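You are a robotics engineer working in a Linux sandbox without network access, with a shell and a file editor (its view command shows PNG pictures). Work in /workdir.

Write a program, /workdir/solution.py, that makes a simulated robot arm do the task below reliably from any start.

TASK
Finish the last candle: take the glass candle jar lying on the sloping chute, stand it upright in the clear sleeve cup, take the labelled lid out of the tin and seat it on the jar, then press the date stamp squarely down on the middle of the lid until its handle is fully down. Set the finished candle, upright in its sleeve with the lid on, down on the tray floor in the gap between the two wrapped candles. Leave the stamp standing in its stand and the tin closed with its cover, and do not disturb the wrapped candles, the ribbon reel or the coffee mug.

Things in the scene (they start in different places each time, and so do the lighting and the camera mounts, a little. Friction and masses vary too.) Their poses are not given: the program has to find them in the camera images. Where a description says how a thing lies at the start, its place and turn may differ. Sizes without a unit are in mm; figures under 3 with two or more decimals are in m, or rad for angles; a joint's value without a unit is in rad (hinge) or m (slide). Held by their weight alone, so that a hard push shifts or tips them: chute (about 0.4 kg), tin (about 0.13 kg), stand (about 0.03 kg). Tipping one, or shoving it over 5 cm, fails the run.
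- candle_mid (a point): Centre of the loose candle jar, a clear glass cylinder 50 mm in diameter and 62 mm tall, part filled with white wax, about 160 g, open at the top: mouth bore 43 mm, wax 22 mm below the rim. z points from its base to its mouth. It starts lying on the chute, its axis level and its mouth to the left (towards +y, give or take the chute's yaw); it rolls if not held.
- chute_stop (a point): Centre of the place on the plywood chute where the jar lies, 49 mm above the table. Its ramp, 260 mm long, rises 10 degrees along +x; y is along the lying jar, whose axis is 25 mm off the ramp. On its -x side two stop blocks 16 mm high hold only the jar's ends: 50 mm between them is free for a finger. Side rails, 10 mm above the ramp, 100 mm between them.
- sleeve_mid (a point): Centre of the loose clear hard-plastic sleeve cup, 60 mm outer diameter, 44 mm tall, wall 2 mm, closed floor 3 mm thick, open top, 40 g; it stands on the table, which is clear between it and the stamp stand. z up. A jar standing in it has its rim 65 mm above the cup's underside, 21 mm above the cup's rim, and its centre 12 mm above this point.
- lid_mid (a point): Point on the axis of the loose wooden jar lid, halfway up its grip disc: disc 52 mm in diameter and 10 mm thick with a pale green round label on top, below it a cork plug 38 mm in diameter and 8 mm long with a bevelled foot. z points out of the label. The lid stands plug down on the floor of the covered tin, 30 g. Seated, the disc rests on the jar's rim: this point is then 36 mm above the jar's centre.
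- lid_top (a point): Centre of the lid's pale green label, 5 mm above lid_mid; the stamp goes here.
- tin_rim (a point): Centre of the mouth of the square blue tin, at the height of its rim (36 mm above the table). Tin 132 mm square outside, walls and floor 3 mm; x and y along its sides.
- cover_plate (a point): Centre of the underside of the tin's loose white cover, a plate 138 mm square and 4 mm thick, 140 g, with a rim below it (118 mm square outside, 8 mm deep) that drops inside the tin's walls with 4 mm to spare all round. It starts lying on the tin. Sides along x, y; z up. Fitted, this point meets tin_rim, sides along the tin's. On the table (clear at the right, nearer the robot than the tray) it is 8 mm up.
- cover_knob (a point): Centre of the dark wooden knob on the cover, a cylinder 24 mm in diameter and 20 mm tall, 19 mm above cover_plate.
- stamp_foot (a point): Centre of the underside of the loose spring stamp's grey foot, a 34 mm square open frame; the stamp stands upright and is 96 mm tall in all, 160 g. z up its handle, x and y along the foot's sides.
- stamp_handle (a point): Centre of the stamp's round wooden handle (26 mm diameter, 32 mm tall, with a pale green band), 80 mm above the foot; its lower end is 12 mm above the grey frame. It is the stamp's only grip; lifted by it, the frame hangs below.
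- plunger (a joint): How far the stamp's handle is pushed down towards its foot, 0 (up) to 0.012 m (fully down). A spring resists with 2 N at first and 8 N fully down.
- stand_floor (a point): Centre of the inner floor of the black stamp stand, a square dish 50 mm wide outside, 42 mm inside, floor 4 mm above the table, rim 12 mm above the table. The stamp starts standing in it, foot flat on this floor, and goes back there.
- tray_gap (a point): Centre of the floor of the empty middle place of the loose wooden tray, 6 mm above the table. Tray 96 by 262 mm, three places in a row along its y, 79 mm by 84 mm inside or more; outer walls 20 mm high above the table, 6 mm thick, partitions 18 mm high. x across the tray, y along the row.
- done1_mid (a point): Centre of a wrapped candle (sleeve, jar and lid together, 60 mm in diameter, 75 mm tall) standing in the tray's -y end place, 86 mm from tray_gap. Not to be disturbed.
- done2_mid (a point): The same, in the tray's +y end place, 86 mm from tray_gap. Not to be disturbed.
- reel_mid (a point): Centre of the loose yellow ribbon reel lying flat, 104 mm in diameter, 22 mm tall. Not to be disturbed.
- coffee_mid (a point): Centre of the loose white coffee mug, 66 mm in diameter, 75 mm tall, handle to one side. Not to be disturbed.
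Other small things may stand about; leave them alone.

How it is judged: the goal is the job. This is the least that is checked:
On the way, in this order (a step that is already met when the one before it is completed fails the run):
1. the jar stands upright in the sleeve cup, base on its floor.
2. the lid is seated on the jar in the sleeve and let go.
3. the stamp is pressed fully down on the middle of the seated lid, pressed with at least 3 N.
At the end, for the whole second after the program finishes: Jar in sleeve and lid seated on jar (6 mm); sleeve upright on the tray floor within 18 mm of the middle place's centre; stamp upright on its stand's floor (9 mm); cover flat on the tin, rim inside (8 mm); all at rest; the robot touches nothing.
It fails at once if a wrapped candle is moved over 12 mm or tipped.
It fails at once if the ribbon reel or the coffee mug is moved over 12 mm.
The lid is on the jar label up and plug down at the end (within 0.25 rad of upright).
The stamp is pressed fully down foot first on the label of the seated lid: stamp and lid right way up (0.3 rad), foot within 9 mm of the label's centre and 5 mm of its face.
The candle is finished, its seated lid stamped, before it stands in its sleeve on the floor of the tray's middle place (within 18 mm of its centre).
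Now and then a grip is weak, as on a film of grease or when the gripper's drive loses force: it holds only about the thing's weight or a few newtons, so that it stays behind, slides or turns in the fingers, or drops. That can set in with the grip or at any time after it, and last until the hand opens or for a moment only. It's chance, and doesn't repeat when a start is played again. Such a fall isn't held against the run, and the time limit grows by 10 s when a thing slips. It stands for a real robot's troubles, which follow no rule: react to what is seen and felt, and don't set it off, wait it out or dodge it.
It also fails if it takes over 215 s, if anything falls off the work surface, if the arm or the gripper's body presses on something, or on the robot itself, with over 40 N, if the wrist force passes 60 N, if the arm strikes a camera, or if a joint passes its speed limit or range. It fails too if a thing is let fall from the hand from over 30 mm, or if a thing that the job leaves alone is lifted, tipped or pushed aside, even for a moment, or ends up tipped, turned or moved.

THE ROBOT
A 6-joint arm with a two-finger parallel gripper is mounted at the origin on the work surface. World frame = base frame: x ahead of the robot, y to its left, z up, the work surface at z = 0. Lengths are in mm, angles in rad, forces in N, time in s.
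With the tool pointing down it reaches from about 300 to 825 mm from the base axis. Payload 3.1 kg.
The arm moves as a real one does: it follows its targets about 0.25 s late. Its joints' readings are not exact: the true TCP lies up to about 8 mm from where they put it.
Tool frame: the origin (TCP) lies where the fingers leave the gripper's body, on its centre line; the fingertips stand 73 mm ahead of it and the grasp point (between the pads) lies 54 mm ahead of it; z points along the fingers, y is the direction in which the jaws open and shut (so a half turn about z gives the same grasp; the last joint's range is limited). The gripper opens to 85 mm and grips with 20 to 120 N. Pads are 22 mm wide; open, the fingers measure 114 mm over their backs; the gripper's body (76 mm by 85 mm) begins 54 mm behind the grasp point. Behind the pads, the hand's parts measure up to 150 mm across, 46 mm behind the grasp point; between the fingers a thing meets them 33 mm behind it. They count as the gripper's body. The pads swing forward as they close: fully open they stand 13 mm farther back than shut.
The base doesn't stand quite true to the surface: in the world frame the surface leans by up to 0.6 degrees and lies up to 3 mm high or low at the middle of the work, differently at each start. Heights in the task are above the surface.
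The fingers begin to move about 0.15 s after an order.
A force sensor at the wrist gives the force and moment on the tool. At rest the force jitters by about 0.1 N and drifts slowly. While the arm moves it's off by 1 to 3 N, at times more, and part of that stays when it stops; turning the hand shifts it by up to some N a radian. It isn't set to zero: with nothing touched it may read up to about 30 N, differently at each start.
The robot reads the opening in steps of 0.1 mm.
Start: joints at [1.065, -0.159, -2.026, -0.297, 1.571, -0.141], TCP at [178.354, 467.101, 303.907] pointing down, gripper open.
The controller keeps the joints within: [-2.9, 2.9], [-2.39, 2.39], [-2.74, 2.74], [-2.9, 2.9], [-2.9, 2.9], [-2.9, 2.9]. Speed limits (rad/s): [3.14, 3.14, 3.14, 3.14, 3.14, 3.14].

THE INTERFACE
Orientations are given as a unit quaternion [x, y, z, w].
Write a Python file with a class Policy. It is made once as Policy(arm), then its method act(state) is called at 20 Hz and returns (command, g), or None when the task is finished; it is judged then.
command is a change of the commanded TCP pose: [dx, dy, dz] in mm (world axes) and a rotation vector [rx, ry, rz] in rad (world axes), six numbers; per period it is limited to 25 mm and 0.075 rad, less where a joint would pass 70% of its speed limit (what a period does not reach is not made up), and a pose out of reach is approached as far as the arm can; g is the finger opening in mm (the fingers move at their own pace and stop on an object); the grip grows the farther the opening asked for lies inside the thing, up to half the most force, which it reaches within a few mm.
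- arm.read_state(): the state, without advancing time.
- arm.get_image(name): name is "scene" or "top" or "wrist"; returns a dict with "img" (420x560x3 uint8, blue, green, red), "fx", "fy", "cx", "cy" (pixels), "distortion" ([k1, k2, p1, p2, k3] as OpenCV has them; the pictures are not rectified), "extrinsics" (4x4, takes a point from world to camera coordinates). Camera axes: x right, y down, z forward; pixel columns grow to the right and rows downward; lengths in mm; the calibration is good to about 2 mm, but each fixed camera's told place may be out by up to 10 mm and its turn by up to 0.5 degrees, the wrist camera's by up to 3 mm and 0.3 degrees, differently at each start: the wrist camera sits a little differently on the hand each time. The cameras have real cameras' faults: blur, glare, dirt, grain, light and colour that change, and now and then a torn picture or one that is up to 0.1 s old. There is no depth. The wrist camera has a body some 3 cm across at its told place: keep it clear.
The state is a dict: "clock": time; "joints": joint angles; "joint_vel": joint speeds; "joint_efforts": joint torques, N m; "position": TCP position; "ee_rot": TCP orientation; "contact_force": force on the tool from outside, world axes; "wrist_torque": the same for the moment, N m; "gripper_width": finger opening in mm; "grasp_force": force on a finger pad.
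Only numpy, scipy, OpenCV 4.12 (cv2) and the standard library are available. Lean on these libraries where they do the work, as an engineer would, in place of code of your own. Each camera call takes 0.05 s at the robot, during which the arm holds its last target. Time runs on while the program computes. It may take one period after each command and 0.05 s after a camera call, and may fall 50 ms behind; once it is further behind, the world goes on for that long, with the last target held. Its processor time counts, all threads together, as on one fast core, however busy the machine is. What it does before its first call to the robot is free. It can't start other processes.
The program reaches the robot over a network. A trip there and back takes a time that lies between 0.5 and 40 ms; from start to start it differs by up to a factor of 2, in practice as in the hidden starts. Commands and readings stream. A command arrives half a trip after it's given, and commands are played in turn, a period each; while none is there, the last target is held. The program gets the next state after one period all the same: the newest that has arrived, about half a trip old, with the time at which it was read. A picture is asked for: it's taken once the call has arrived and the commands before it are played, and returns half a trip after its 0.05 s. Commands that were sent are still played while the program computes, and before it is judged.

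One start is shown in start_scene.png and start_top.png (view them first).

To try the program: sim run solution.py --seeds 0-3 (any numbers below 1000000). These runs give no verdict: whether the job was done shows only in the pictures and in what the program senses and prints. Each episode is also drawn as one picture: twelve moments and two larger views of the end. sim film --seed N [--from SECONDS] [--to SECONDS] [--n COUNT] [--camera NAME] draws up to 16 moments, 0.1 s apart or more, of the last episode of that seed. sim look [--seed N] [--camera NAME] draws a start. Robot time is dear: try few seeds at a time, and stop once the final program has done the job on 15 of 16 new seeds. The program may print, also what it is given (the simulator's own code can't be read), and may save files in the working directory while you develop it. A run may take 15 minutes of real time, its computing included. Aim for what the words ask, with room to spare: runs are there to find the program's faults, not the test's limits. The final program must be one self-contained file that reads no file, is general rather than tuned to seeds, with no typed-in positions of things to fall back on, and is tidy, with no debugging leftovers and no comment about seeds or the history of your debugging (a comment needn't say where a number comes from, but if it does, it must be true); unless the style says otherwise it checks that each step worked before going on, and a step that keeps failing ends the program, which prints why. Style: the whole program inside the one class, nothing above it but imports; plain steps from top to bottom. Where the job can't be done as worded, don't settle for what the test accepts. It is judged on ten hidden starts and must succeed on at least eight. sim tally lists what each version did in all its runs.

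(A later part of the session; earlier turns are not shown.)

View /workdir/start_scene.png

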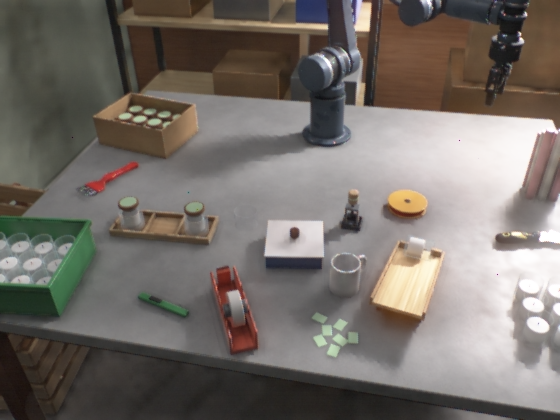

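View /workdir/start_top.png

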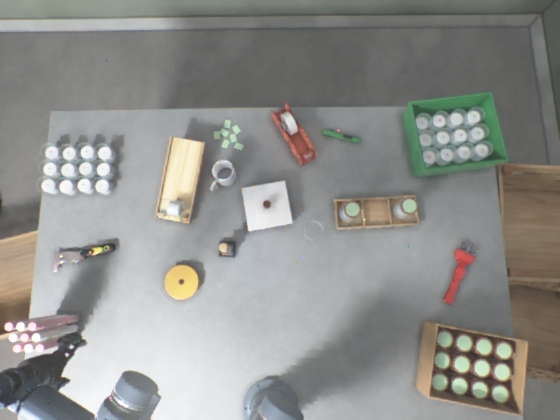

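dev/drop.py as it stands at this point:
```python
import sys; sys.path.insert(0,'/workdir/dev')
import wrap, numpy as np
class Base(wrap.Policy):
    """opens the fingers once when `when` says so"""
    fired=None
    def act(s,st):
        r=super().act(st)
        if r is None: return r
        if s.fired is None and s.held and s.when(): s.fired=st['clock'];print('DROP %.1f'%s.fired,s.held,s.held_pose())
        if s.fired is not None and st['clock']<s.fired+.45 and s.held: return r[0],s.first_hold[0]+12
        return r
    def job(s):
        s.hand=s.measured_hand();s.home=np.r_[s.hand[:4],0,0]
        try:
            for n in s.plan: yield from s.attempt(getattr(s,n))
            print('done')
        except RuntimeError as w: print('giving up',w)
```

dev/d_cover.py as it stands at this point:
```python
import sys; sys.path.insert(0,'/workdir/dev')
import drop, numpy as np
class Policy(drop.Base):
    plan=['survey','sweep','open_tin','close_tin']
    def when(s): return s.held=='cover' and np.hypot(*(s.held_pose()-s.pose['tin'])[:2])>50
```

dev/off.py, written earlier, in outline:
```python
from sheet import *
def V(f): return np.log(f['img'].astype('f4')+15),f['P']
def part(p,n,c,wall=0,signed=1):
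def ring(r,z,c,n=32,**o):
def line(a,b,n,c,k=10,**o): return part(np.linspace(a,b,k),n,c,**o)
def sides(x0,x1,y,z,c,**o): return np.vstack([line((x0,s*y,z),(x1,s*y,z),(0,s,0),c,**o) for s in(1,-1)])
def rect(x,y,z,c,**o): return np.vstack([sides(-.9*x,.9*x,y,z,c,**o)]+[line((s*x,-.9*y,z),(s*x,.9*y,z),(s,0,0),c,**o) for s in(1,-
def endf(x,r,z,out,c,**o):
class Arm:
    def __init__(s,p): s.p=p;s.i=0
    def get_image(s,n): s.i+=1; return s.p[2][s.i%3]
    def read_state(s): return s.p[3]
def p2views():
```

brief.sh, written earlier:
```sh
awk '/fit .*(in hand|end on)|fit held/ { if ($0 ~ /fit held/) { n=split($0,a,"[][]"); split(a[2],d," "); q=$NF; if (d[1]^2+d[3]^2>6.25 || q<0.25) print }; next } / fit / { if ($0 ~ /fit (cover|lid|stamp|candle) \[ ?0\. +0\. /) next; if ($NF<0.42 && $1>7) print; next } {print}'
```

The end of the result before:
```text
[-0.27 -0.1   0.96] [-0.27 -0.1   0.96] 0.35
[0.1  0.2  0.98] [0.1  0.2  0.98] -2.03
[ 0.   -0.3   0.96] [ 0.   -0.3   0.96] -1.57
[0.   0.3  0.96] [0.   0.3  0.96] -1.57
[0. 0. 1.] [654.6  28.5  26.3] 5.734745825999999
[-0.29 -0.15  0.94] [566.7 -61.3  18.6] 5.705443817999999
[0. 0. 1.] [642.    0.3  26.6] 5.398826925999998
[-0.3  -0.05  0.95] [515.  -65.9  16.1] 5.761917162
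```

```bash
cd /workdir/dev; cat > d_cover2.py <<'E'
import sys; sys.path.insert(0,'/workdir/dev')
import drop, numpy as np
class Policy(drop.Base):
    plan=['survey','sweep','open_tin','close_tin']
    far=False
    def when(s):
        d=np.hypot(*(s.held_pose()-s.pose['tin'])[:2]);s.far|=d>200
        return s.far and d<75
E
cd ..; (sim run dev/d_cover.py --seeds 13,14 > dev/o1.txt 2>&1 &  sim run dev/d_cover2.py --seeds 15 > dev/o2.txt 2>&1; wait); cat dev/o1.txt dev/o2.txt | sh dev/brief.sh | grep -v " 0\.[0-9] best"
```

```text
seed 13: ran (52.6 s, 3.09 s of it while the program computed)
  peaks (forces smoothed over 0.04 s; joint_speed as a share of its limit): {'wrist_N': 6.11, 'joint_speed': 0.43}
  printed:
    id 226252_406
    5.5 best sleeve [ 607.84 -128.82   -0.88    0.  ] 0.15 hand [475. -43. 185.]
    5.5 best stamp in stand [473.65 -98.47   3.44   0.09] 0.61 hand [475. -43. 185.]
    7.2 best sleeve [398.15 205.44   1.54   0.  ] 0.56 hand [472. 107. 185.]
    DROP 13.1 cover [629.85  -7.97  70.35   0.16]
    14 s, open_tin: the cover slipped out of the fingers
    15.6 best cover [567.27 -58.77   2.89   0.39] 0.61 hand [ 547.56 -116.88  230.  ]
    17.0 fit cover [-2.95  7.5  -7.66  0.03] d [-2.95  7.5  -7.66  0.03] q 0.32
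    17.0 fit cover [ -1.13   9.73 -14.79  -0.03] d [ -1.13   9.73 -14.79  -0.03] q 0.41
    17.0 fit cover [  1.59   7.23 -17.6   -0.06] d [  1.59   7.23 -17.6   -0.06] q 0.32
    17.0 fit cover [ 10.7    4.83 -11.61   0.03] d [ 10.7    4.83 -11.61   0.03] q 0.27
    17.0 fit cover [  8.86  -1.02 -14.66  -0.1 ] d [  8.86  -1.02 -14.66  -0.1 ] q 0.26
    17.0 fit cover [12.49  9.97 -8.1  -0.11] d [12.49  9.97 -8.1  -0.11] q 0.27
    17.0 fit cover [ 5.76 -1.83  8.01 -0.07] d [ 5.76 -1.83  8.01 -0.07] q 0.37
    17.0 fit cover [ -0.12   4.44 -12.19  -0.04] d [ -0.12   4.44 -12.19  -0.04] q 0.33
    17.0 fit cover [  1.85  -0.27 -10.64  -0.04] d [  1.85  -0.27 -10.64  -0.04] q 0.27
    17.0 fit cover [  9.31   0.33 -17.91  -0.05] d [  9.31   0.33 -17.91  -0.05] q 0.34
    17.0 fit cover [ 12.44   2.28 -12.67  -0.05] d [ 12.44   2.28 -12.67  -0.05] q 0.31
    17.0 fit cover [ 7.54 -3.5   8.27 -0.05] d [ 7.54 -3.5   8.27 -0.05] q 0.39
    17.0 fit cover [ -2.86   2.96 -12.9   -0.05] d [ -2.86   2.96 -12.9   -0.05] q 0.39
    17.0 fit cover [-2.81  2.64  3.7   0.02] d [-2.81  2.64  3.7   0.02] q 0.32
    17.0 fit cover [  5.3   -0.05 -13.16  -0.04] d [  5.3   -0.05 -13.16  -0.04] q 0.36
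    17.0 fit cover [14.36  2.18 -9.05 -0.06] d [14.36  2.18 -9.05 -0.06] q 0.40
    17.0 fit cover [10.82  2.81  5.71  0.01] d [10.82  2.81  5.71  0.01] q 0.31
    17.0 fit cover [5.57 3.61 4.53 0.01] d [5.57 3.61 4.53 0.01] q 0.38
    17.0 fit cover [ -1.29   1.83 -13.67   0.02] d [ -1.29   1.83 -13.67   0.02] q 0.34
    17.0 fit cover [ 12.69   1.96 -11.84  -0.1 ] d [ 12.69   1.96 -11.84  -0.1 ] q 0.31
    17.0 fit cover [ 0.71 11.2  -1.05 -0.1 ] d [ 0.71 11.2  -1.05 -0.1 ] q 0.25
    17.0 fit cover [ 7.24  3.87 -5.02  0.07] d [ 7.24  3.87 -5.02  0.07] q 0.27
    17.0 fit cover [6.33 9.44 7.2  0.04] d [6.33 9.44 7.2  0.04] q 0.23
    17.0 fit cover [  0.52 -13.17   1.05  -0.01] d [  0.52 -13.17   1.05  -0.01] q 0.35
    17.0 fit cover [ -2.55   4.22 -14.12   0.02] d [ -2.55   4.22 -14.12   0.02] q 0.41
    17.0 fit cover [ -2.6    6.22 -12.95   0.03] d [ -2.6    6.22 -12.95   0.03] q 0.39
    17.0 fit cover [-2.77  5.13 -6.42  0.09] d [-2.77  5.13 -6.42  0.09] q 0.28
    17.0 fit cover [-5.72 -9.26  8.15  0.12] d [-5.72 -9.26  8.15  0.12] q 0.27
    21.6 descend None short -0.4 force -0.6 peak 2.3 47.970000000000006 0
    30.7 descend cover short 1.8 force 6.9 peak 6.7 21.771 60
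    46.2 fit held cover  d [0.   0.   1.03 0.  ] q 0.21
    48.9 descend cover short -0.3 force 7.4 peak 7.9 21.894000000000002 60
    done
    wall 246 in act 69
seed 14: stopped at 215.01 s: out of time (215.01 s, 3.24 s of it while the program computed)
  peaks (forces smoothed over 0.04 s; joint_speed as a share of its limit): {'wrist_N': 4.43, 'joint_speed': 0.53}
  printed:
    id 226251_407
    5.3 best sleeve [502.51  65.98   1.75   0.  ] 0.12 hand [466.  44. 185.]
    5.3 best stamp in stand [543.39 -30.62   3.22   0.13] 0.09 hand [466.  44. 185.]
    7.0 best sleeve [ 405.06 -176.11   -3.2     0.  ] 0.17 hand [ 457. -103.  185.]
    7.0 best stamp in stand [ 423.95 -173.51    0.92    0.04] 0.54 hand [ 457. -103.  185.]
    9.1 best sleeve [511.18 124.54  -2.76   0.  ] 0.56 hand [508. 164. 185.]
    DROP 15.0 cover [607.7  -47.59 102.38  -0.2 ]
    16 s, open_tin: the cover slipped out of the fingers
    17.6 best cover [512.04 -67.66  -3.53  -0.07] 0.52 hand [ 507.1  -190.55  230.  ]
    19.1 fit cover [-2.76 -3.29 12.85 -0.09] d [-2.76 -3.29 12.85 -0.09] q 0.29
    19.1 fit cover [-5.58 13.28 -8.57 -0.04] d [-5.58 13.28 -8.57 -0.04] q 0.36
    19.1 fit cover [ -3.11  10.66 -11.72  -0.1 ] d [ -3.11  10.66 -11.72  -0.1 ] q 0.30
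    19.1 fit cover [-2.07 13.3  -5.47 -0.14] d [-2.07 13.3  -5.47 -0.14] q 0.30
    19.1 fit cover [  7.52   9.98 -16.74   0.06] d [  7.52   9.98 -16.74   0.06] q 0.39
    19.1 fit cover [8.11 2.54 0.72 0.06] d [8.11 2.54 0.72 0.06] q 0.40
    19.1 fit cover [ -5.49  10.74 -11.14   0.02] d [ -5.49  10.74 -11.14   0.02] q 0.38
    19.1 fit cover [-1.94  1.56 -8.57 -0.03] d [-1.94  1.56 -8.57 -0.03] q 0.38
    19.1 fit cover [  4.25   2.71 -12.47  -0.  ] d [  4.25   2.71 -12.47  -0.  ] q 0.28
    19.1 fit cover [  6.13   5.16 -18.06   0.04] d [  6.13   5.16 -18.06   0.04] q 0.41
    19.1 fit cover [ 6.07  0.52 -0.77  0.03] d [ 6.07  0.52 -0.77  0.03] q 0.40
    19.1 fit cover [ 0.53  3.66 -0.55  0.06] d [ 0.53  3.66 -0.55  0.06] q 0.36
    19.1 fit cover [ 4.76  0.91 -9.59 -0.02] d [ 4.76  0.91 -9.59 -0.02] q 0.38
    19.1 fit cover [ 9.61 -0.14 -7.97  0.07] d [ 9.61 -0.14 -7.97  0.07] q 0.29
    19.1 fit cover [ 1.89 14.35 14.59  0.08] d [ 1.89 14.35 14.59  0.08] q 0.35
    19.1 fit cover [13.3   6.19 15.26 -0.14] d [13.3   6.19 15.26 -0.14] q 0.30
    19.1 fit cover [  3.37   2.82 -11.8   -0.04] d [  3.37   2.82 -11.8   -0.04] q 0.29
    19.1 fit cover [  6.5    2.53 -11.56  -0.05] d [  6.5    2.53 -11.56  -0.05] q 0.39
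    19.1 fit cover [  8.55   1.53 -12.9    0.  ] d [  8.55   1.53 -12.9    0.  ] q 0.27
    19.1 fit cover [ 0.75  6.17 13.99  0.09] d [ 0.75  6.17 13.99  0.09] q 0.18
    19.1 fit cover [-4.88 -9.62  6.61  0.05] d [-4.88 -9.62  6.61  0.05] q 0.38
    19.1 fit cover [  9.24 -10.44   8.31  -0.15] d [  9.24 -10.44   8.31  -0.15] q 0.40
    19.1 fit cover [  5.08   7.58 -15.98  -0.1 ] d [  5.08   7.58 -15.98  -0.1 ] q 0.28
    19.1 fit cover [ 8.67  9.88 -8.47 -0.05] d [ 8.67  9.88 -8.47 -0.05] q 0.34
    19.1 fit cover [ 8.93 11.19 -8.31 -0.01] d [ 8.93 11.19 -8.31 -0.01] q 0.30
    23.4 descend None short 13.0 force 0.0 peak 0.3 47.970000000000006 0
    25.4 fit held cover  d [ 0.    0.   -6.19  0.  ] q 0.31
    30.4 fit held cover  d [0.   0.   6.26 0.  ] q 0.20
    30.4 fit held cover  d [0.   0.   6.47 0.  ] q 0.20
seed 13 drawn, picture: /workdir/pics/film_59_13.png
seed 14 drawn, picture: /workdir/pics/film_59_14.png
2 run
seed 15: ran (78.41 s, 3.63 s of it while the program computed)
  peaks (forces smoothed over 0.04 s; joint_speed as a share of its limit): {'wrist_N': 7.83, 'joint_speed': 0.44}
  printed:
    id 226252_405
    5.7 best sleeve [ 544.27 -151.18    0.98    0.  ] 0.13 hand [ 484. -109.  185.]
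    5.7 best stamp in stand [480.75 -47.03   4.21   0.18] 0.61 hand [ 484. -109.  185.]
    7.7 best sleeve [420.21 138.76   7.5    0.  ] 0.12 hand [379.  41. 185.]
    9.5 best sleeve [421.16 147.64  -3.25   0.  ] 0.63 hand [484. 191. 185.]
    20.0 descend cover short -3.5 force 9.6 peak 10.1 21.894000000000002 61
    DROP 32.5 cover [531.36  26.63 122.55   0.18]
    33.2 fit held cover  d [ 0.    0.   -2.91  0.  ] q 0.03
    33.3 fit held cover  d [ 0.  0. -6.  0.] q 0.01
    33 s, close_tin: the cover is askew in the fingers
    While setting it aside: the cover slipped out of the fingers
    35.1 best cover [566.05  79.6   36.71   0.17] 0.51 hand [567.12  86.09 230.  ]
    36.6 fit cover [-6.03  3.17  0.11 -0.1 ] d [-6.03  3.17  0.11 -0.1 ] q 0.33
    36.6 fit cover [-13.97   9.21 -12.8   -0.07] d [-13.97   9.21 -12.8   -0.07] q 0.36
    36.6 fit cover [ -2.25  10.5  -17.8   -0.01] d [ -2.25  10.5  -17.8   -0.01] q 0.32
    36.6 fit cover [  1.33  10.5  -19.78  -0.  ] d [  1.33  10.5  -19.78  -0.  ] q 0.39
    36.6 fit cover [-1.8   2.98 -4.96  0.08] d [-1.8   2.98 -4.96  0.08] q 0.37
    36.6 fit cover [-12.07   3.73  -8.5   -0.06] d [-12.07   3.73  -8.5   -0.06] q 0.35
    36.6 fit cover [ -1.27   4.06 -13.25  -0.04] d [ -1.27   4.06 -13.25  -0.04] q 0.30
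    36.6 fit cover [ -0.99   3.74 -14.65   0.06] d [ -0.99   3.74 -14.65   0.06] q 0.39
    36.6 fit cover [  9.82   1.25 -10.83  -0.  ] d [  9.82   1.25 -10.83  -0.  ] q 0.39
    36.6 fit cover [12.62  1.08 -9.68 -0.02] d [12.62  1.08 -9.68 -0.02] q 0.36
    36.6 fit cover [-8.99  0.07 -2.39 -0.02] d [-8.99  0.07 -2.39 -0.02] q 0.37
    36.6 fit cover [-3.74  0.73 -7.33  0.03] d [-3.74  0.73 -7.33  0.03] q 0.39
    36.6 fit cover [-2.05 -0.39 -5.98 -0.02] d [-2.05 -0.39 -5.98 -0.02] q 0.41
    36.6 fit cover [-13.4    1.    -3.66   0.02] d [-13.4    1.    -3.66   0.02] q 0.34
    36.6 fit cover [ -8.69  -1.61 -12.22  -0.13] d [ -8.69  -1.61 -12.22  -0.13] q 0.37
    36.6 fit cover [ -4.74  -1.34 -12.95  -0.13] d [ -4.74  -1.34 -12.95  -0.13] q 0.37
    36.6 fit cover [ 2.19  1.46 -3.87 -0.02] d [ 2.19  1.46 -3.87 -0.02] q 0.35
    36.6 fit cover [ 6.01  1.42 -0.38 -0.06] d [ 6.01  1.42 -0.38 -0.06] q 0.36
    36.6 fit cover [ -6.18   1.87 -12.04   0.1 ] d [ -6.18   1.87 -12.04   0.1 ] q 0.30
    36.6 fit cover [ -1.6    2.08 -11.83   0.06] d [ -1.6    2.08 -11.83   0.06] q 0.29
    36.6 fit cover [-3.37  4.21 -6.5   0.05] d [-3.37  4.21 -6.5   0.05] q 0.29
    36.6 fit cover [ 6.24  1.93 -4.42 -0.07] d [ 6.24  1.93 -4.42 -0.07] q 0.25
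    36.6 fit cover [12.91  7.31  9.14 -0.14] d [12.91  7.31  9.14 -0.14] q 0.35
    36.6 fit cover [ -6.66   3.83 -12.91   0.12] d [ -6.66   3.83 -12.91   0.12] q 0.36
    36.6 fit cover [ -8.69   4.58 -12.76   0.1 ] d [ -8.69   4.58 -12.76   0.1 ] q 0.32
    36.6 fit cover [-2.58 11.75 -0.32  0.06] d [-2.58 11.75 -0.32  0.06] q 0.25
    36.6 fit cover [  1.33   6.02 -13.78   0.01] d [  1.33   6.02 -13.78   0.01] q 0.27
    36.6 fit cover [  8.73   6.38 -10.5   -0.09] d [  8.73   6.38 -10.5   -0.09] q 0.23
    36.6 fit cover [12.39 -9.54  1.25 -0.14] d [12.39 -9.54  1.25 -0.14] q 0.37
    36.6 fit cover [14.34  0.31 -2.23 -0.12] d [14.34  0.31 -2.23 -0.12] q 0.32
    41.4 descend None short 0.3 force 0.2 peak 0.9 47.970000000000006 0
    42.8 fit held cover  d [0. 0. 3. 0.] q 0.34
    48.5 fit held cover  d [0.   0.   3.47 0.  ] q 0.28
    50.2 descend cover short 15.9 force 6.3 peak 6.6 21.402 60
    55.5 fit cover [ 347.13 -340.11    4.6    -0.06] d [  4.13 -22.11  11.09  -0.16] q 0.12
    56.7 fit cover [ 318.83 -323.99    6.2     0.35] d [-24.17  -5.99  12.69   0.25] q 0.07
    58.1 best cover [ 379.39 -274.01   -5.89    0.06] 0.84 hand [ 343. -318.  230.]
    67.7 descend None short 0.3 force -0.3 peak 0.7 47.970000000000006 0
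    74.8 descend cover short 0.1 force 7.9 peak 7.9 21.894000000000002 60
    done
    wall 379 in act 92
seed 15 drawn, picture: /workdir/pics/film_57_15.png
1 run
```

```bash
cd /workdir/dev; python3 - <<'E'
from off import *
for id,a,b,k in (('226251_407',18.5,36,5),('226252_405',48,56,4)):
  log,_=load('data/r_%s.pkl'%id);print(len(log))
  for l in [l for l in log if a<=l[0]['clock']<=b][::k]:
    st=l[0];S.state=st;print('%.2f'%st['clock'],l[1].round(2),S.measured_hand().round(2),st['contact_force'].round(1),'w %.1f'%st['gripper_width'],st['joints'][3:].round(2))
E
```

View /workdir/pics/film_59_14.png

View /workdir/pics/film_57_15.png

```text
4000
18.51 [512.04 -67.66 130.     1.57   0.     0.  ] [514.76 -77.2  143.05   1.57  -0.01  -0.  ] [ 3.5  2.7 -1.5] w 85.0 [-0.6   1.57 -1.86]
18.76 [512.04 -67.66 130.     1.57   0.     0.  ] [513.01 -68.88 133.03   1.57  -0.    -0.  ] [ 3.2  2.1 -1.5] w 85.0 [-0.62  1.57 -1.84]
20.07 [510.98 -67.52 116.79   1.57  -0.06   0.  ] [512.06 -67.73 130.04   1.57  -0.    -0.  ] [ 3.2  2.3 -1.9] w 85.0 [-0.63  1.57 -1.84]
20.32 [506.71 -66.92  63.34   1.57  -0.3    0.  ] [513.74 -66.84 117.03   1.57  -0.06  -0.  ] [ 4.4  2.4 -1.9] w 67.0 [-0.78  1.58 -1.84]
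20.57 [506.71 -66.92  63.34   1.57  -0.3    0.  ] [511.44 -66.99  83.61   1.57  -0.18  -0.  ] [ 3.4  2.2 -3.1] w 48.0 [-1.13  1.62 -1.85]
20.82 [506.71 -66.92  63.34   1.57  -0.3    0.  ] [509.3  -68.54  77.35   1.57  -0.22  -0.01] [ 2.9  2.5 -1.9] w 48.0 [-1.24  1.63 -1.86]
21.07 [506.71 -66.92  63.34   1.57  -0.3    0.  ] [509.3  -67.85  76.8    1.57  -0.23  -0.  ] [ 3.3  2.2 -1.8] w 48.0 [-1.26  1.64 -1.86]
21.32 [506.71 -66.92  63.34   1.57  -0.3    0.  ] [509.26 -67.66  76.61   1.57  -0.23  -0.  ] [ 3.4  2.1 -1.8] w 48.0 [-1.26  1.64 -1.86]
21.57 [506.71 -66.92  58.34   1.57  -0.3    0.  ] [509.31 -67.56  76.05   1.57  -0.23   0.  ] [ 3.2  2.  -2.1] w 48.0 [-1.27  1.64 -1.86]
21.82 [506.71 -66.92  53.34   1.57  -0.3    0.  ] [509.26 -67.5   72.22   1.57  -0.23   0.  ] [ 3.7  2.7 -1.9] w 48.0 [-1.28  1.64 -1.86]
22.07 [506.71 -66.92  48.34   1.57  -0.3    0.  ] [509.26 -67.48  67.41   1.57  -0.23   0.  ] [ 3.5  2.  -2. ] w 48.0 [-1.3   1.64 -1.86]
22.32 [506.71 -66.92  43.34   1.57  -0.3    0.  ] [509.28 -67.47  62.46   1.57  -0.23   0.  ] [ 3.4  2.1 -1.7] w 48.0 [-1.32  1.64 -1.86]
22.57 [506.71 -66.92  38.34   1.57  -0.3    0.  ] [509.28 -67.47  57.46   1.57  -0.23   0.  ] [ 3.5  2.2 -1.7] w 48.0 [-1.34  1.64 -1.86]
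22.82 [506.71 -66.92  34.34   1.57  -0.3    0.  ] [509.29 -67.47  52.48   1.57  -0.23   0.  ] [ 3.2  2.  -1.8] w 48.0 [-1.36  1.64 -1.86]
23.07 [506.71 -66.92  31.84   1.57  -0.3    0.  ] [509.22 -67.46  48.32   1.57  -0.23   0.  ] [ 2.9  2.2 -2. ] w 48.0 [-1.38  1.64 -1.86]
23.32 [506.71 -66.92  31.84   1.57  -0.3    0.  ] [509.14 -67.43  45.74   1.57  -0.23   0.  ] [ 3.1  2.  -1.8] w 48.0 [-1.39  1.64 -1.86]
23.57 [506.71 -66.92  31.84   1.57  -0.3    0.  ] [509.13 -67.44  45.06   1.57  -0.23   0.  ] [ 3.4  2.3 -1.8] w 48.0 [-1.39  1.64 -1.86]
23.82 [506.71 -66.92  31.84   1.57  -0.3    0.  ] [509.29 -67.34  45.15   1.57  -0.23   0.  ] [2.7 2.6 0.1] w 20.4 [-1.39  1.64 -1.86]
24.13 [506.71 -66.92  39.12   1.57  -0.3    0.  ] [509.29 -67.34  45.17   1.57  -0.23   0.  ] [ 2.6  2.4 -0.4] w 20.4 [-1.39  1.64 -1.86]
24.38 [506.71 -66.92  43.84   1.57  -0.3    0.  ] [508.74 -67.29  48.97   1.57  -0.23   0.  ] [ 2.7  2.7 -3.1] w 20.3 [-1.37  1.64 -1.86]
24.63 [506.71 -66.92  43.84   1.57  -0.3    0.  ] [509.17 -67.42  55.5    1.57  -0.23   0.  ] [ 3.1  1.9 -3.2] w 20.3 [-1.35  1.64 -1.86]
24.88 [506.71 -66.92  43.84   1.57  -0.3    0.  ] [509.19 -67.43  56.74   1.57  -0.23   0.  ] [ 3.2  2.2 -3.3] w 20.3 [-1.34  1.64 -1.86]
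25.13 [506.71 -66.92  43.84   1.57  -0.3    0.  ] [509.19 -67.43  56.93   1.57  -0.23   0.  ] [ 3.1  2.2 -3.4] w 20.3 [-1.34  1.64 -1.86]
25.44 [506.71 -66.92  48.01   1.57  -0.3    0.  ] [509.19 -67.43  56.96   1.57  -0.23   0.  ] [ 3.3  2.2 -3.4] w 20.3 [-1.34  1.64 -1.86]
25.69 [506.71 -66.92  64.84   1.57  -0.3    0.  ] [508.84 -67.33  61.37   1.57  -0.23   0.  ] [ 3.2  2.2 -3.4] w 20.3 [-1.32  1.64 -1.86]
25.94 [506.71 -66.92  64.84   1.57  -0.06   0.  ] [506.62 -66.99  71.13   1.57  -0.21   0.01] [ 2.6  2.8 -3.9] w 20.3 [-1.24  1.64 -1.86]
26.19 [506.71 -66.92  64.84   1.57   0.     0.  ] [508.71 -70.5   73.55   1.57  -0.05   0.01] [ 3.5  2.8 -3.3] w 20.3 [-0.91  1.59 -1.85]
26.44 [506.71 -66.92  64.84   1.57   0.     0.  ] [506.92 -70.05  75.95   1.57   0.04   0.01] [ 3.   2.5 -3.7] w 20.3 [-0.74  1.57 -1.84]
26.69 [506.71 -66.92  64.84   1.57   0.     0.  ] [508.07 -68.6   78.05   1.57   0.06   0.  ] [ 3.3  2.3 -3.4] w 20.3 [-0.71  1.56 -1.83]
26.94 [506.71 -66.92  64.84   1.57   0.     0.  ] [508.89 -67.54  78.87   1.57   0.06   0.  ] [ 2.8  2.  -3.4] w 20.3 [-0.7   1.56 -1.83]
27.19 [506.71 -66.92  69.75   1.57   0.     0.  ] [509.12 -67.4   79.09   1.57   0.06   0.  ] [ 3.   2.  -3.3] w 20.3 [-0.7   1.56 -1.83]
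27.44 [506.71 -66.92  96.96   1.57   0.     0.  ] [508.96 -67.36  84.18   1.57   0.06   0.  ] [ 3.3  2.  -3.4] w 20.3 [-0.68  1.56 -1.83]
27.69 [506.71 -66.92 142.33   1.57   0.     0.  ] [509.39 -67.47 107.65   1.57   0.06   0.  ] [ 3.8  2.7 -3.6] w 20.3 [-0.61  1.56 -1.83]
27.94 [ 487.33 -115.04  147.51    1.57    0.      0.  ] [509.47 -67.97 145.9    1.57   0.05   0.  ] [ 2.4  2.5 -2.7] w 20.3 [-0.49  1.56 -1.84]
28.19 [ 464.07 -172.77  147.51    1.57    0.      0.  ] [ 497.61 -104.8   163.37    1.58    0.05    0.  ] [ 3.7  4.2 -4.1] w 20.3 [-0.44  1.56 -1.92]
28.44 [ 441.3  -229.31  147.51    1.57    0.      0.  ] [ 476.94 -160.1   166.49    1.57    0.05    0.  ] [ 2.9  1.3 -4.4] w 20.3 [-0.44  1.55 -2.03]
28.69 [ 421.44 -278.62  147.51    1.57    0.      0.  ] [ 453.35 -215.68  166.37    1.57    0.05    0.  ] [ 1.5  1.5 -2.6] w 20.3 [-0.44  1.55 -2.15]
28.94 [ 407.94 -312.15  140.9     1.57    0.      0.  ] [ 430.67 -264.1   164.32    1.57    0.05    0.  ] [ 2.   1.9 -2.9] w 20.3 [-0.44  1.54 -2.25]
29.19 [ 403.15 -324.04  128.08    1.57    0.      0.  ] [ 413.38 -305.01  158.1     1.57    0.05    0.  ] [ 3.5  1.2 -2.8] w 20.3 [-0.47  1.54 -2.32]
29.44 [ 403.   -324.4   127.69    1.57    0.      0.  ] [ 408.1  -321.99  147.66    1.57    0.05   -0.  ] [ 3.3  1.8 -3.6] w 20.3 [-0.51  1.53 -2.35]
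29.69 [ 403.   -324.4   127.69    1.57    0.      0.  ] [ 406.94 -325.1   144.3     1.57    0.05   -0.  ] [ 3.2  2.9 -3.4] w 20.3 [-0.52  1.53 -2.36]
29.94 [ 403.   -324.4   127.69    1.57    0.      0.  ] [ 406.   -324.94  142.58    1.57    0.06    0.  ] [ 3.1  2.  -3.1] w 20.3 [-0.52  1.53 -2.36]
30.19 [ 403.   -324.4   127.69    1.57    0.      0.  ] [ 405.64 -324.96  142.17    1.57    0.06    0.  ] [ 3.2  2.1 -3.1] w 20.3 [-0.52  1.53 -2.36]
30.56 [ 403.09 -324.41  117.79    1.57    0.      0.  ] [ 405.58 -325.02  141.96    1.57    0.06    0.  ] [ 3.3  2.  -3.1] w 20.3 [-0.52  1.53 -2.36]
30.81 [ 403.35 -324.41   87.22    1.57    0.      0.  ] [ 405.76 -325.22  132.76    1.57    0.06   -0.  ] [ 3.4  1.5 -3.2] w 20.3 [-0.55  1.53 -2.36]
31.06 [ 403.65 -324.41   53.09    1.57    0.      0.  ] [ 405.95 -325.41  106.17    1.57    0.06    0.  ] [ 2.9  1.5 -2.8] w 20.3 [-0.64  1.53 -2.36]
31.31 [ 403.82 -324.41   33.23    1.57    0.      0.  ] [ 405.98 -325.45   73.87    1.57    0.06    0.  ] [ 3.3  3.2 -3.6] w 20.3 [-0.74  1.53 -2.36]
31.56 [ 403.83 -324.41   32.54    1.57    0.      0.  ] [ 405.81 -325.29   52.66    1.57    0.06    0.  ] [ 2.9  2.  -3.4] w 20.3 [-0.81  1.53 -2.36]
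31.81 [ 403.83 -324.41   32.54    1.57    0.      0.  ] [ 406.05 -325.52   47.96    1.57    0.06    0.  ] [ 2.9  2.5 -3.6] w 20.3 [-0.83  1.53 -2.36]
32.06 [ 403.83 -324.41   32.54    1.57    0.      0.  ] [ 406.03 -325.51   47.16    1.57    0.06    0.  ] [ 3.1  2.2 -3.3] w 20.3 [-0.83  1.53 -2.36]
32.31 [ 403.83 -324.41   32.54    1.57    0.      0.  ] [ 405.99 -325.45   46.95    1.57    0.06    0.  ] [ 3.2  2.1 -3.1] w 20.3 [-0.83  1.53 -2.36]
32.56 [ 403.83 -324.41   28.54    1.57    0.      0.  ] [ 406.02 -325.5    46.77    1.57    0.06    0.  ] [ 3.1  2.3 -3.2] w 20.3 [-0.83  1.53 -2.36]
32.81 [ 403.83 -324.41   23.54    1.57    0.      0.  ] [ 406.33 -324.98   43.47    1.57    0.06    0.  ] [ 2.9  1.7 -3.6] w 20.3 [-0.84  1.53 -2.36]
33.06 [ 403.83 -324.41   18.54    1.57    0.      0.  ] [ 406.36 -324.94   38.75    1.57    0.06    0.  ] [ 3.5  2.8 -3.4] w 20.3 [-0.86  1.53 -2.36]
33.31 [ 403.83 -324.41   16.04    1.57    0.      0.  ] [ 406.34 -324.91   34.06    1.57    0.06    0.  ] [ 3.   1.9 -3.1] w 20.3 [-0.87  1.53 -2.36]
33.56 [ 403.83 -324.41   13.54    1.57    0.      0.  ] [ 406.37 -324.95   30.98    1.57    0.06    0.  ] [ 3.   2.3 -3.2] w 20.3 [-0.88  1.53 -2.36]
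33.81 [ 403.83 -324.41   28.93    1.57    0.      0.  ] [ 406.85 -325.38   29.13    1.57    0.06   -0.  ] [3.3 2.6 1.4] w 20.3 [-0.89  1.53 -2.36]
34.06 [ 403.83 -324.41   28.93    1.57    0.      0.  ] [ 404.86 -323.43   34.28    1.57    0.06    0.  ] [ 3.3  2.1 -2.6] w 20.3 [-0.86  1.53 -2.36]
34.31 [ 403.83 -324.41   23.93    1.57    0.      0.  ] [ 405.09 -323.65   39.81    1.57    0.06    0.  ] [ 3.   2.4 -3.4] w 20.3 [-0.85  1.53 -2.36]
34.56 [ 403.83 -324.41   18.93    1.57    0.      0.  ] [ 406.16 -324.73   40.56    1.57    0.06   -0.  ] [ 3.3  1.8 -2.7] w 20.3 [-0.85  1.53 -2.36]
34.81 [ 403.83 -324.41   15.93    1.57    0.      0.  ] [ 406.81 -325.42   35.6     1.57    0.06   -0.  ] [ 3.   2.1 -3.3] w 20.3 [-0.87  1.53 -2.36]
35.06 [ 403.83 -324.41   13.43    1.57    0.      0.  ] [ 407.26 -325.84   32.06    1.57    0.05   -0.  ] [ 3.1  2.5 -3.2] w 20.3 [-0.88  1.53 -2.36]
35.31 [ 403.83 -324.41   10.93    1.57    0.      0.  ] [ 407.74 -326.33   29.9     1.57    0.05   -0.  ] [ 3.1  2.9 -1.4] w 20.3 [-0.89  1.53 -2.36]
35.56 [ 403.83 -324.41   29.12    1.57    0.      0.  ] [ 406.28 -324.82   30.37    1.57    0.06    0.  ] [ 3.1  2.4 -3.6] w 20.3 [-0.88  1.53 -2.36]
35.81 [ 403.83 -324.41   26.12    1.57    0.      0.  ] [ 405.07 -323.53   38.92    1.57    0.06    0.  ] [ 3.3  2.1 -3. ] w 20.3 [-0.85  1.53 -2.36]
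1394
48.03 [ 343.24 -318.32   28.49    2.22    0.      0.  ] [ 381.73 -274.64   28.67    2.14    0.03   -0.01] [-1.3 -0.7  2.6] w 21.4 [-1.02  1.54 -2.9 ]
48.23 [ 343.24 -318.32   28.49    2.22    0.      0.  ] [ 381.72 -274.67   28.62    2.14    0.03   -0.01] [-1.2 -0.7  2.6] w 21.4 [-1.02  1.54 -2.9 ]
48.43 [ 343.24 -318.32   28.49    2.22    0.      0.  ] [ 381.71 -274.68   28.59    2.14    0.03   -0.01] [-1.2 -0.6  2.7] w 21.4 [-1.02  1.54 -2.9 ]
48.70 [ 343.24 -318.32   28.49    2.22    0.      0.  ] [ 381.71 -274.67   28.59    2.14    0.03   -0.01] [-1.1 -0.7  2.6] w 21.4 [-1.02  1.54 -2.9 ]
48.90 [ 343.24 -318.32   28.49    2.22    0.      0.  ] [ 381.66 -274.71   28.58    2.14    0.03   -0.01] [-1.1 -0.5  2.8] w 21.4 [-1.02  1.54 -2.9 ]
49.10 [ 343.24 -318.32   28.49    2.22    0.      0.  ] [ 381.68 -274.69   28.6     2.14    0.03   -0.01] [-1.2 -0.8  2.8] w 21.4 [-1.02  1.54 -2.9 ]
49.30 [ 343.24 -318.32   28.49    2.22    0.      0.  ] [ 381.66 -274.71   28.59    2.14    0.03   -0.01] [-1.  -0.8  2.6] w 21.4 [-1.02  1.54 -2.9 ]
49.50 [ 343.24 -318.32   28.49    2.22    0.      0.  ] [ 381.67 -274.7    28.6     2.14    0.03   -0.01] [-1.1 -0.6  2.7] w 21.4 [-1.02  1.54 -2.9 ]
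49.70 [ 343.24 -318.32   25.49    2.22    0.      0.  ] [ 381.67 -274.7    28.6     2.14    0.03   -0.01] [-1.  -0.7  2.9] w 21.4 [-1.02  1.54 -2.9 ]
49.90 [ 343.24 -318.32   26.94    2.22    0.      0.  ] [ 381.87 -275.5    27.44    2.14    0.03   -0.01] [-2.4 -1.6  6.7] w 21.4 [-1.03  1.54 -2.9 ]
50.10 [ 343.24 -318.32   26.94    2.22    0.      0.  ] [ 381.95 -276.25   26.43    2.14    0.03   -0.01] [-2.  -0.9  9.3] w 21.4 [-1.03  1.54 -2.9 ]
50.30 [ 343.24 -318.32   26.94    2.22    0.      0.  ] [ 381.96 -276.25   26.44    2.14    0.03   -0.01] [-2.2 -0.9  9.1] w 21.4 [-1.03  1.54 -2.9 ]
50.50 [ 343.24 -318.32   26.94    2.22    0.      0.  ] [ 381.02 -275.5    25.24    2.14    0.03   -0.01] [-1.2 -0.7  0.8] w 33.5 [-1.03  1.54 -2.9 ]
50.70 [ 343.24 -318.32   26.94    2.22    0.      0.  ] [ 380.94 -275.43   25.71    2.14    0.03   -0.01] [-1.4 -1.2  1.5] w 48.0 [-1.03  1.54 -2.9 ]
50.90 [ 343.24 -318.32   63.22    2.22    0.      0.  ] [ 380.83 -275.38   27.14    2.14    0.03   -0.01] [-1.3 -1.1  1.5] w 48.0 [-1.02  1.54 -2.9 ]
51.10 [ 343.24 -318.32  119.28    2.22    0.      0.  ] [ 380.03 -274.59   46.8     2.14    0.04   -0.  ] [-2.4 -1.6 -0.9] w 48.0 [-0.94  1.54 -2.9 ]
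51.30 [ 343.24 -318.32  130.      2.22    0.      0.  ] [ 381.92 -276.33   92.89    2.14    0.03   -0.01] [-0.1 -1.1  1.7] w 48.0 [-0.76  1.54 -2.9 ]
51.50 [ 343.24 -318.32  130.      2.22    0.      0.  ] [ 381.71 -275.19  120.51    2.14    0.03   -0.01] [-1.3  0.2  2.4] w 48.0 [-0.66  1.54 -2.9 ]
51.70 [ 343.24 -318.32  130.      2.22    0.      0.  ] [ 381.08 -274.72  127.39    2.14    0.03   -0.01] [-1.5 -0.8  1.5] w 48.0 [-0.63  1.54 -2.9 ]
51.90 [ 343.24 -318.32  130.      2.22    0.      0.  ] [ 381.15 -274.78  129.15    2.14    0.03   -0.01] [-1.1 -1.2  1.6] w 48.0 [-0.62  1.54 -2.9 ]
52.10 [ 343.24 -318.32  130.      2.22    0.      0.  ] [ 381.27 -274.87  129.72    2.14    0.03   -0.01] [-1.2 -1.1  1.7] w 48.0 [-0.62  1.54 -2.9 ]
52.30 [ 343.23 -318.31  130.      2.19    0.      0.  ] [ 381.32 -274.93  129.93    2.14    0.03   -0.01] [-1.3 -1.1  1.6] w 48.0 [-0.62  1.54 -2.9 ]
52.50 [ 343.16 -318.21  130.      1.99    0.      0.  ] [ 381.4  -274.79  129.98    2.12    0.03   -0.01] [-1.4 -1.   1.6] w 59.9 [-0.62  1.54 -2.88]
52.70 [ 343.06 -318.08  130.      1.74    0.      0.  ] [ 381.12 -274.5   130.      1.99    0.03   -0.01] [-1.1 -1.1  1.7] w 84.7 [-0.61  1.54 -2.75]
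52.90 [ 343.   -318.    130.      1.58    0.      0.  ] [ 381.05 -273.59  129.99    1.78    0.03   -0.01] [-1.8 -1.6  1.4] w 85.0 [-0.6   1.54 -2.54]
53.10 [ 343.   -318.    130.      1.57    0.      0.  ] [ 380.77 -273.13  130.      1.6     0.03   -0.01] [-1.3 -1.6  1.8] w 85.0 [-0.59  1.54 -2.35]
53.30 [ 343.   -318.    130.      1.57    0.      0.  ] [ 380.64 -272.96  129.99    1.52    0.03   -0.01] [-1.  -1.2  1.3] w 85.0 [-0.59  1.54 -2.28]
53.50 [ 343.   -318.    130.      1.57    0.      0.  ] [ 380.48 -273.11  130.01    1.5     0.03   -0.01] [-1.1 -1.1  1.5] w 85.0 [-0.59  1.54 -2.26]
53.70 [ 343.   -318.    130.      1.57    0.      0.  ] [ 380.41 -273.22  130.03    1.5     0.03   -0.01] [-1.  -1.1  1.5] w 85.0 [-0.59  1.54 -2.26]
53.90 [ 343.   -318.    130.      1.57    0.      0.  ] [ 380.39 -273.25  130.03    1.5     0.03   -0.01] [-1.1 -1.1  1.6] w 85.0 [-0.59  1.54 -2.26]
54.10 [ 343.   -318.    130.      1.57    0.      0.  ] [ 380.38 -273.26  130.03    1.5     0.03   -0.01] [-1.  -1.1  1.5] w 85.0 [-0.59  1.54 -2.26]
54.30 [ 372.97 -282.13  130.03    1.51    0.03   -0.01] [ 380.38 -273.25  130.03    1.5     0.03   -0.01] [-1.1 -1.1  1.6] w 85.0 [-0.59  1.54 -2.26]
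54.50 [ 345.07 -315.52  130.      1.57    0.     -0.  ] [ 376.48 -279.2   131.16    1.5     0.03   -0.01] [-1.4 -0.3  0.2] w 85.0 [-0.59  1.55 -2.28]
54.70 [ 343.   -318.    130.      1.57    0.      0.  ] [ 358.62 -303.57  133.02    1.54    0.01   -0.  ] [ 0.  -1.8  1.6] w 85.0 [-0.6   1.56 -2.39]
54.90 [ 343.   -318.    130.      1.57    0.      0.  ] [ 345.   -318.44  132.49    1.55    0.     -0.  ] [-0.2 -1.3  1.8] w 85.0 [-0.61  1.57 -2.45]
55.10 [ 343.   -318.    130.      1.57    0.      0.  ] [ 343.21 -318.63  130.84    1.57    0.     -0.  ] [-1.1 -0.9  1.7] w 85.0 [-0.62  1.57 -2.46]
55.30 [ 345.77 -319.66  130.      1.57    0.      0.  ] [ 343.11 -318.14  130.27    1.57    0.     -0.  ] [-1.1 -0.9  1.6] w 85.0 [-0.62  1.57 -2.47]
55.72 [ 383.09 -342.05  130.      1.57    0.      0.  ] [ 343.89 -318.39  129.3     1.57    0.      0.  ] [-1.8 -0.7  2.1] w 85.0 [-0.62  1.57 -2.47]
55.92 [ 393.   -348.    130.      1.57    0.      0.  ] [ 365.02 -332.65  129.73    1.57    0.      0.  ] [-0.3 -2.   2.9] w 85.0 [-0.63  1.57 -2.45]
```

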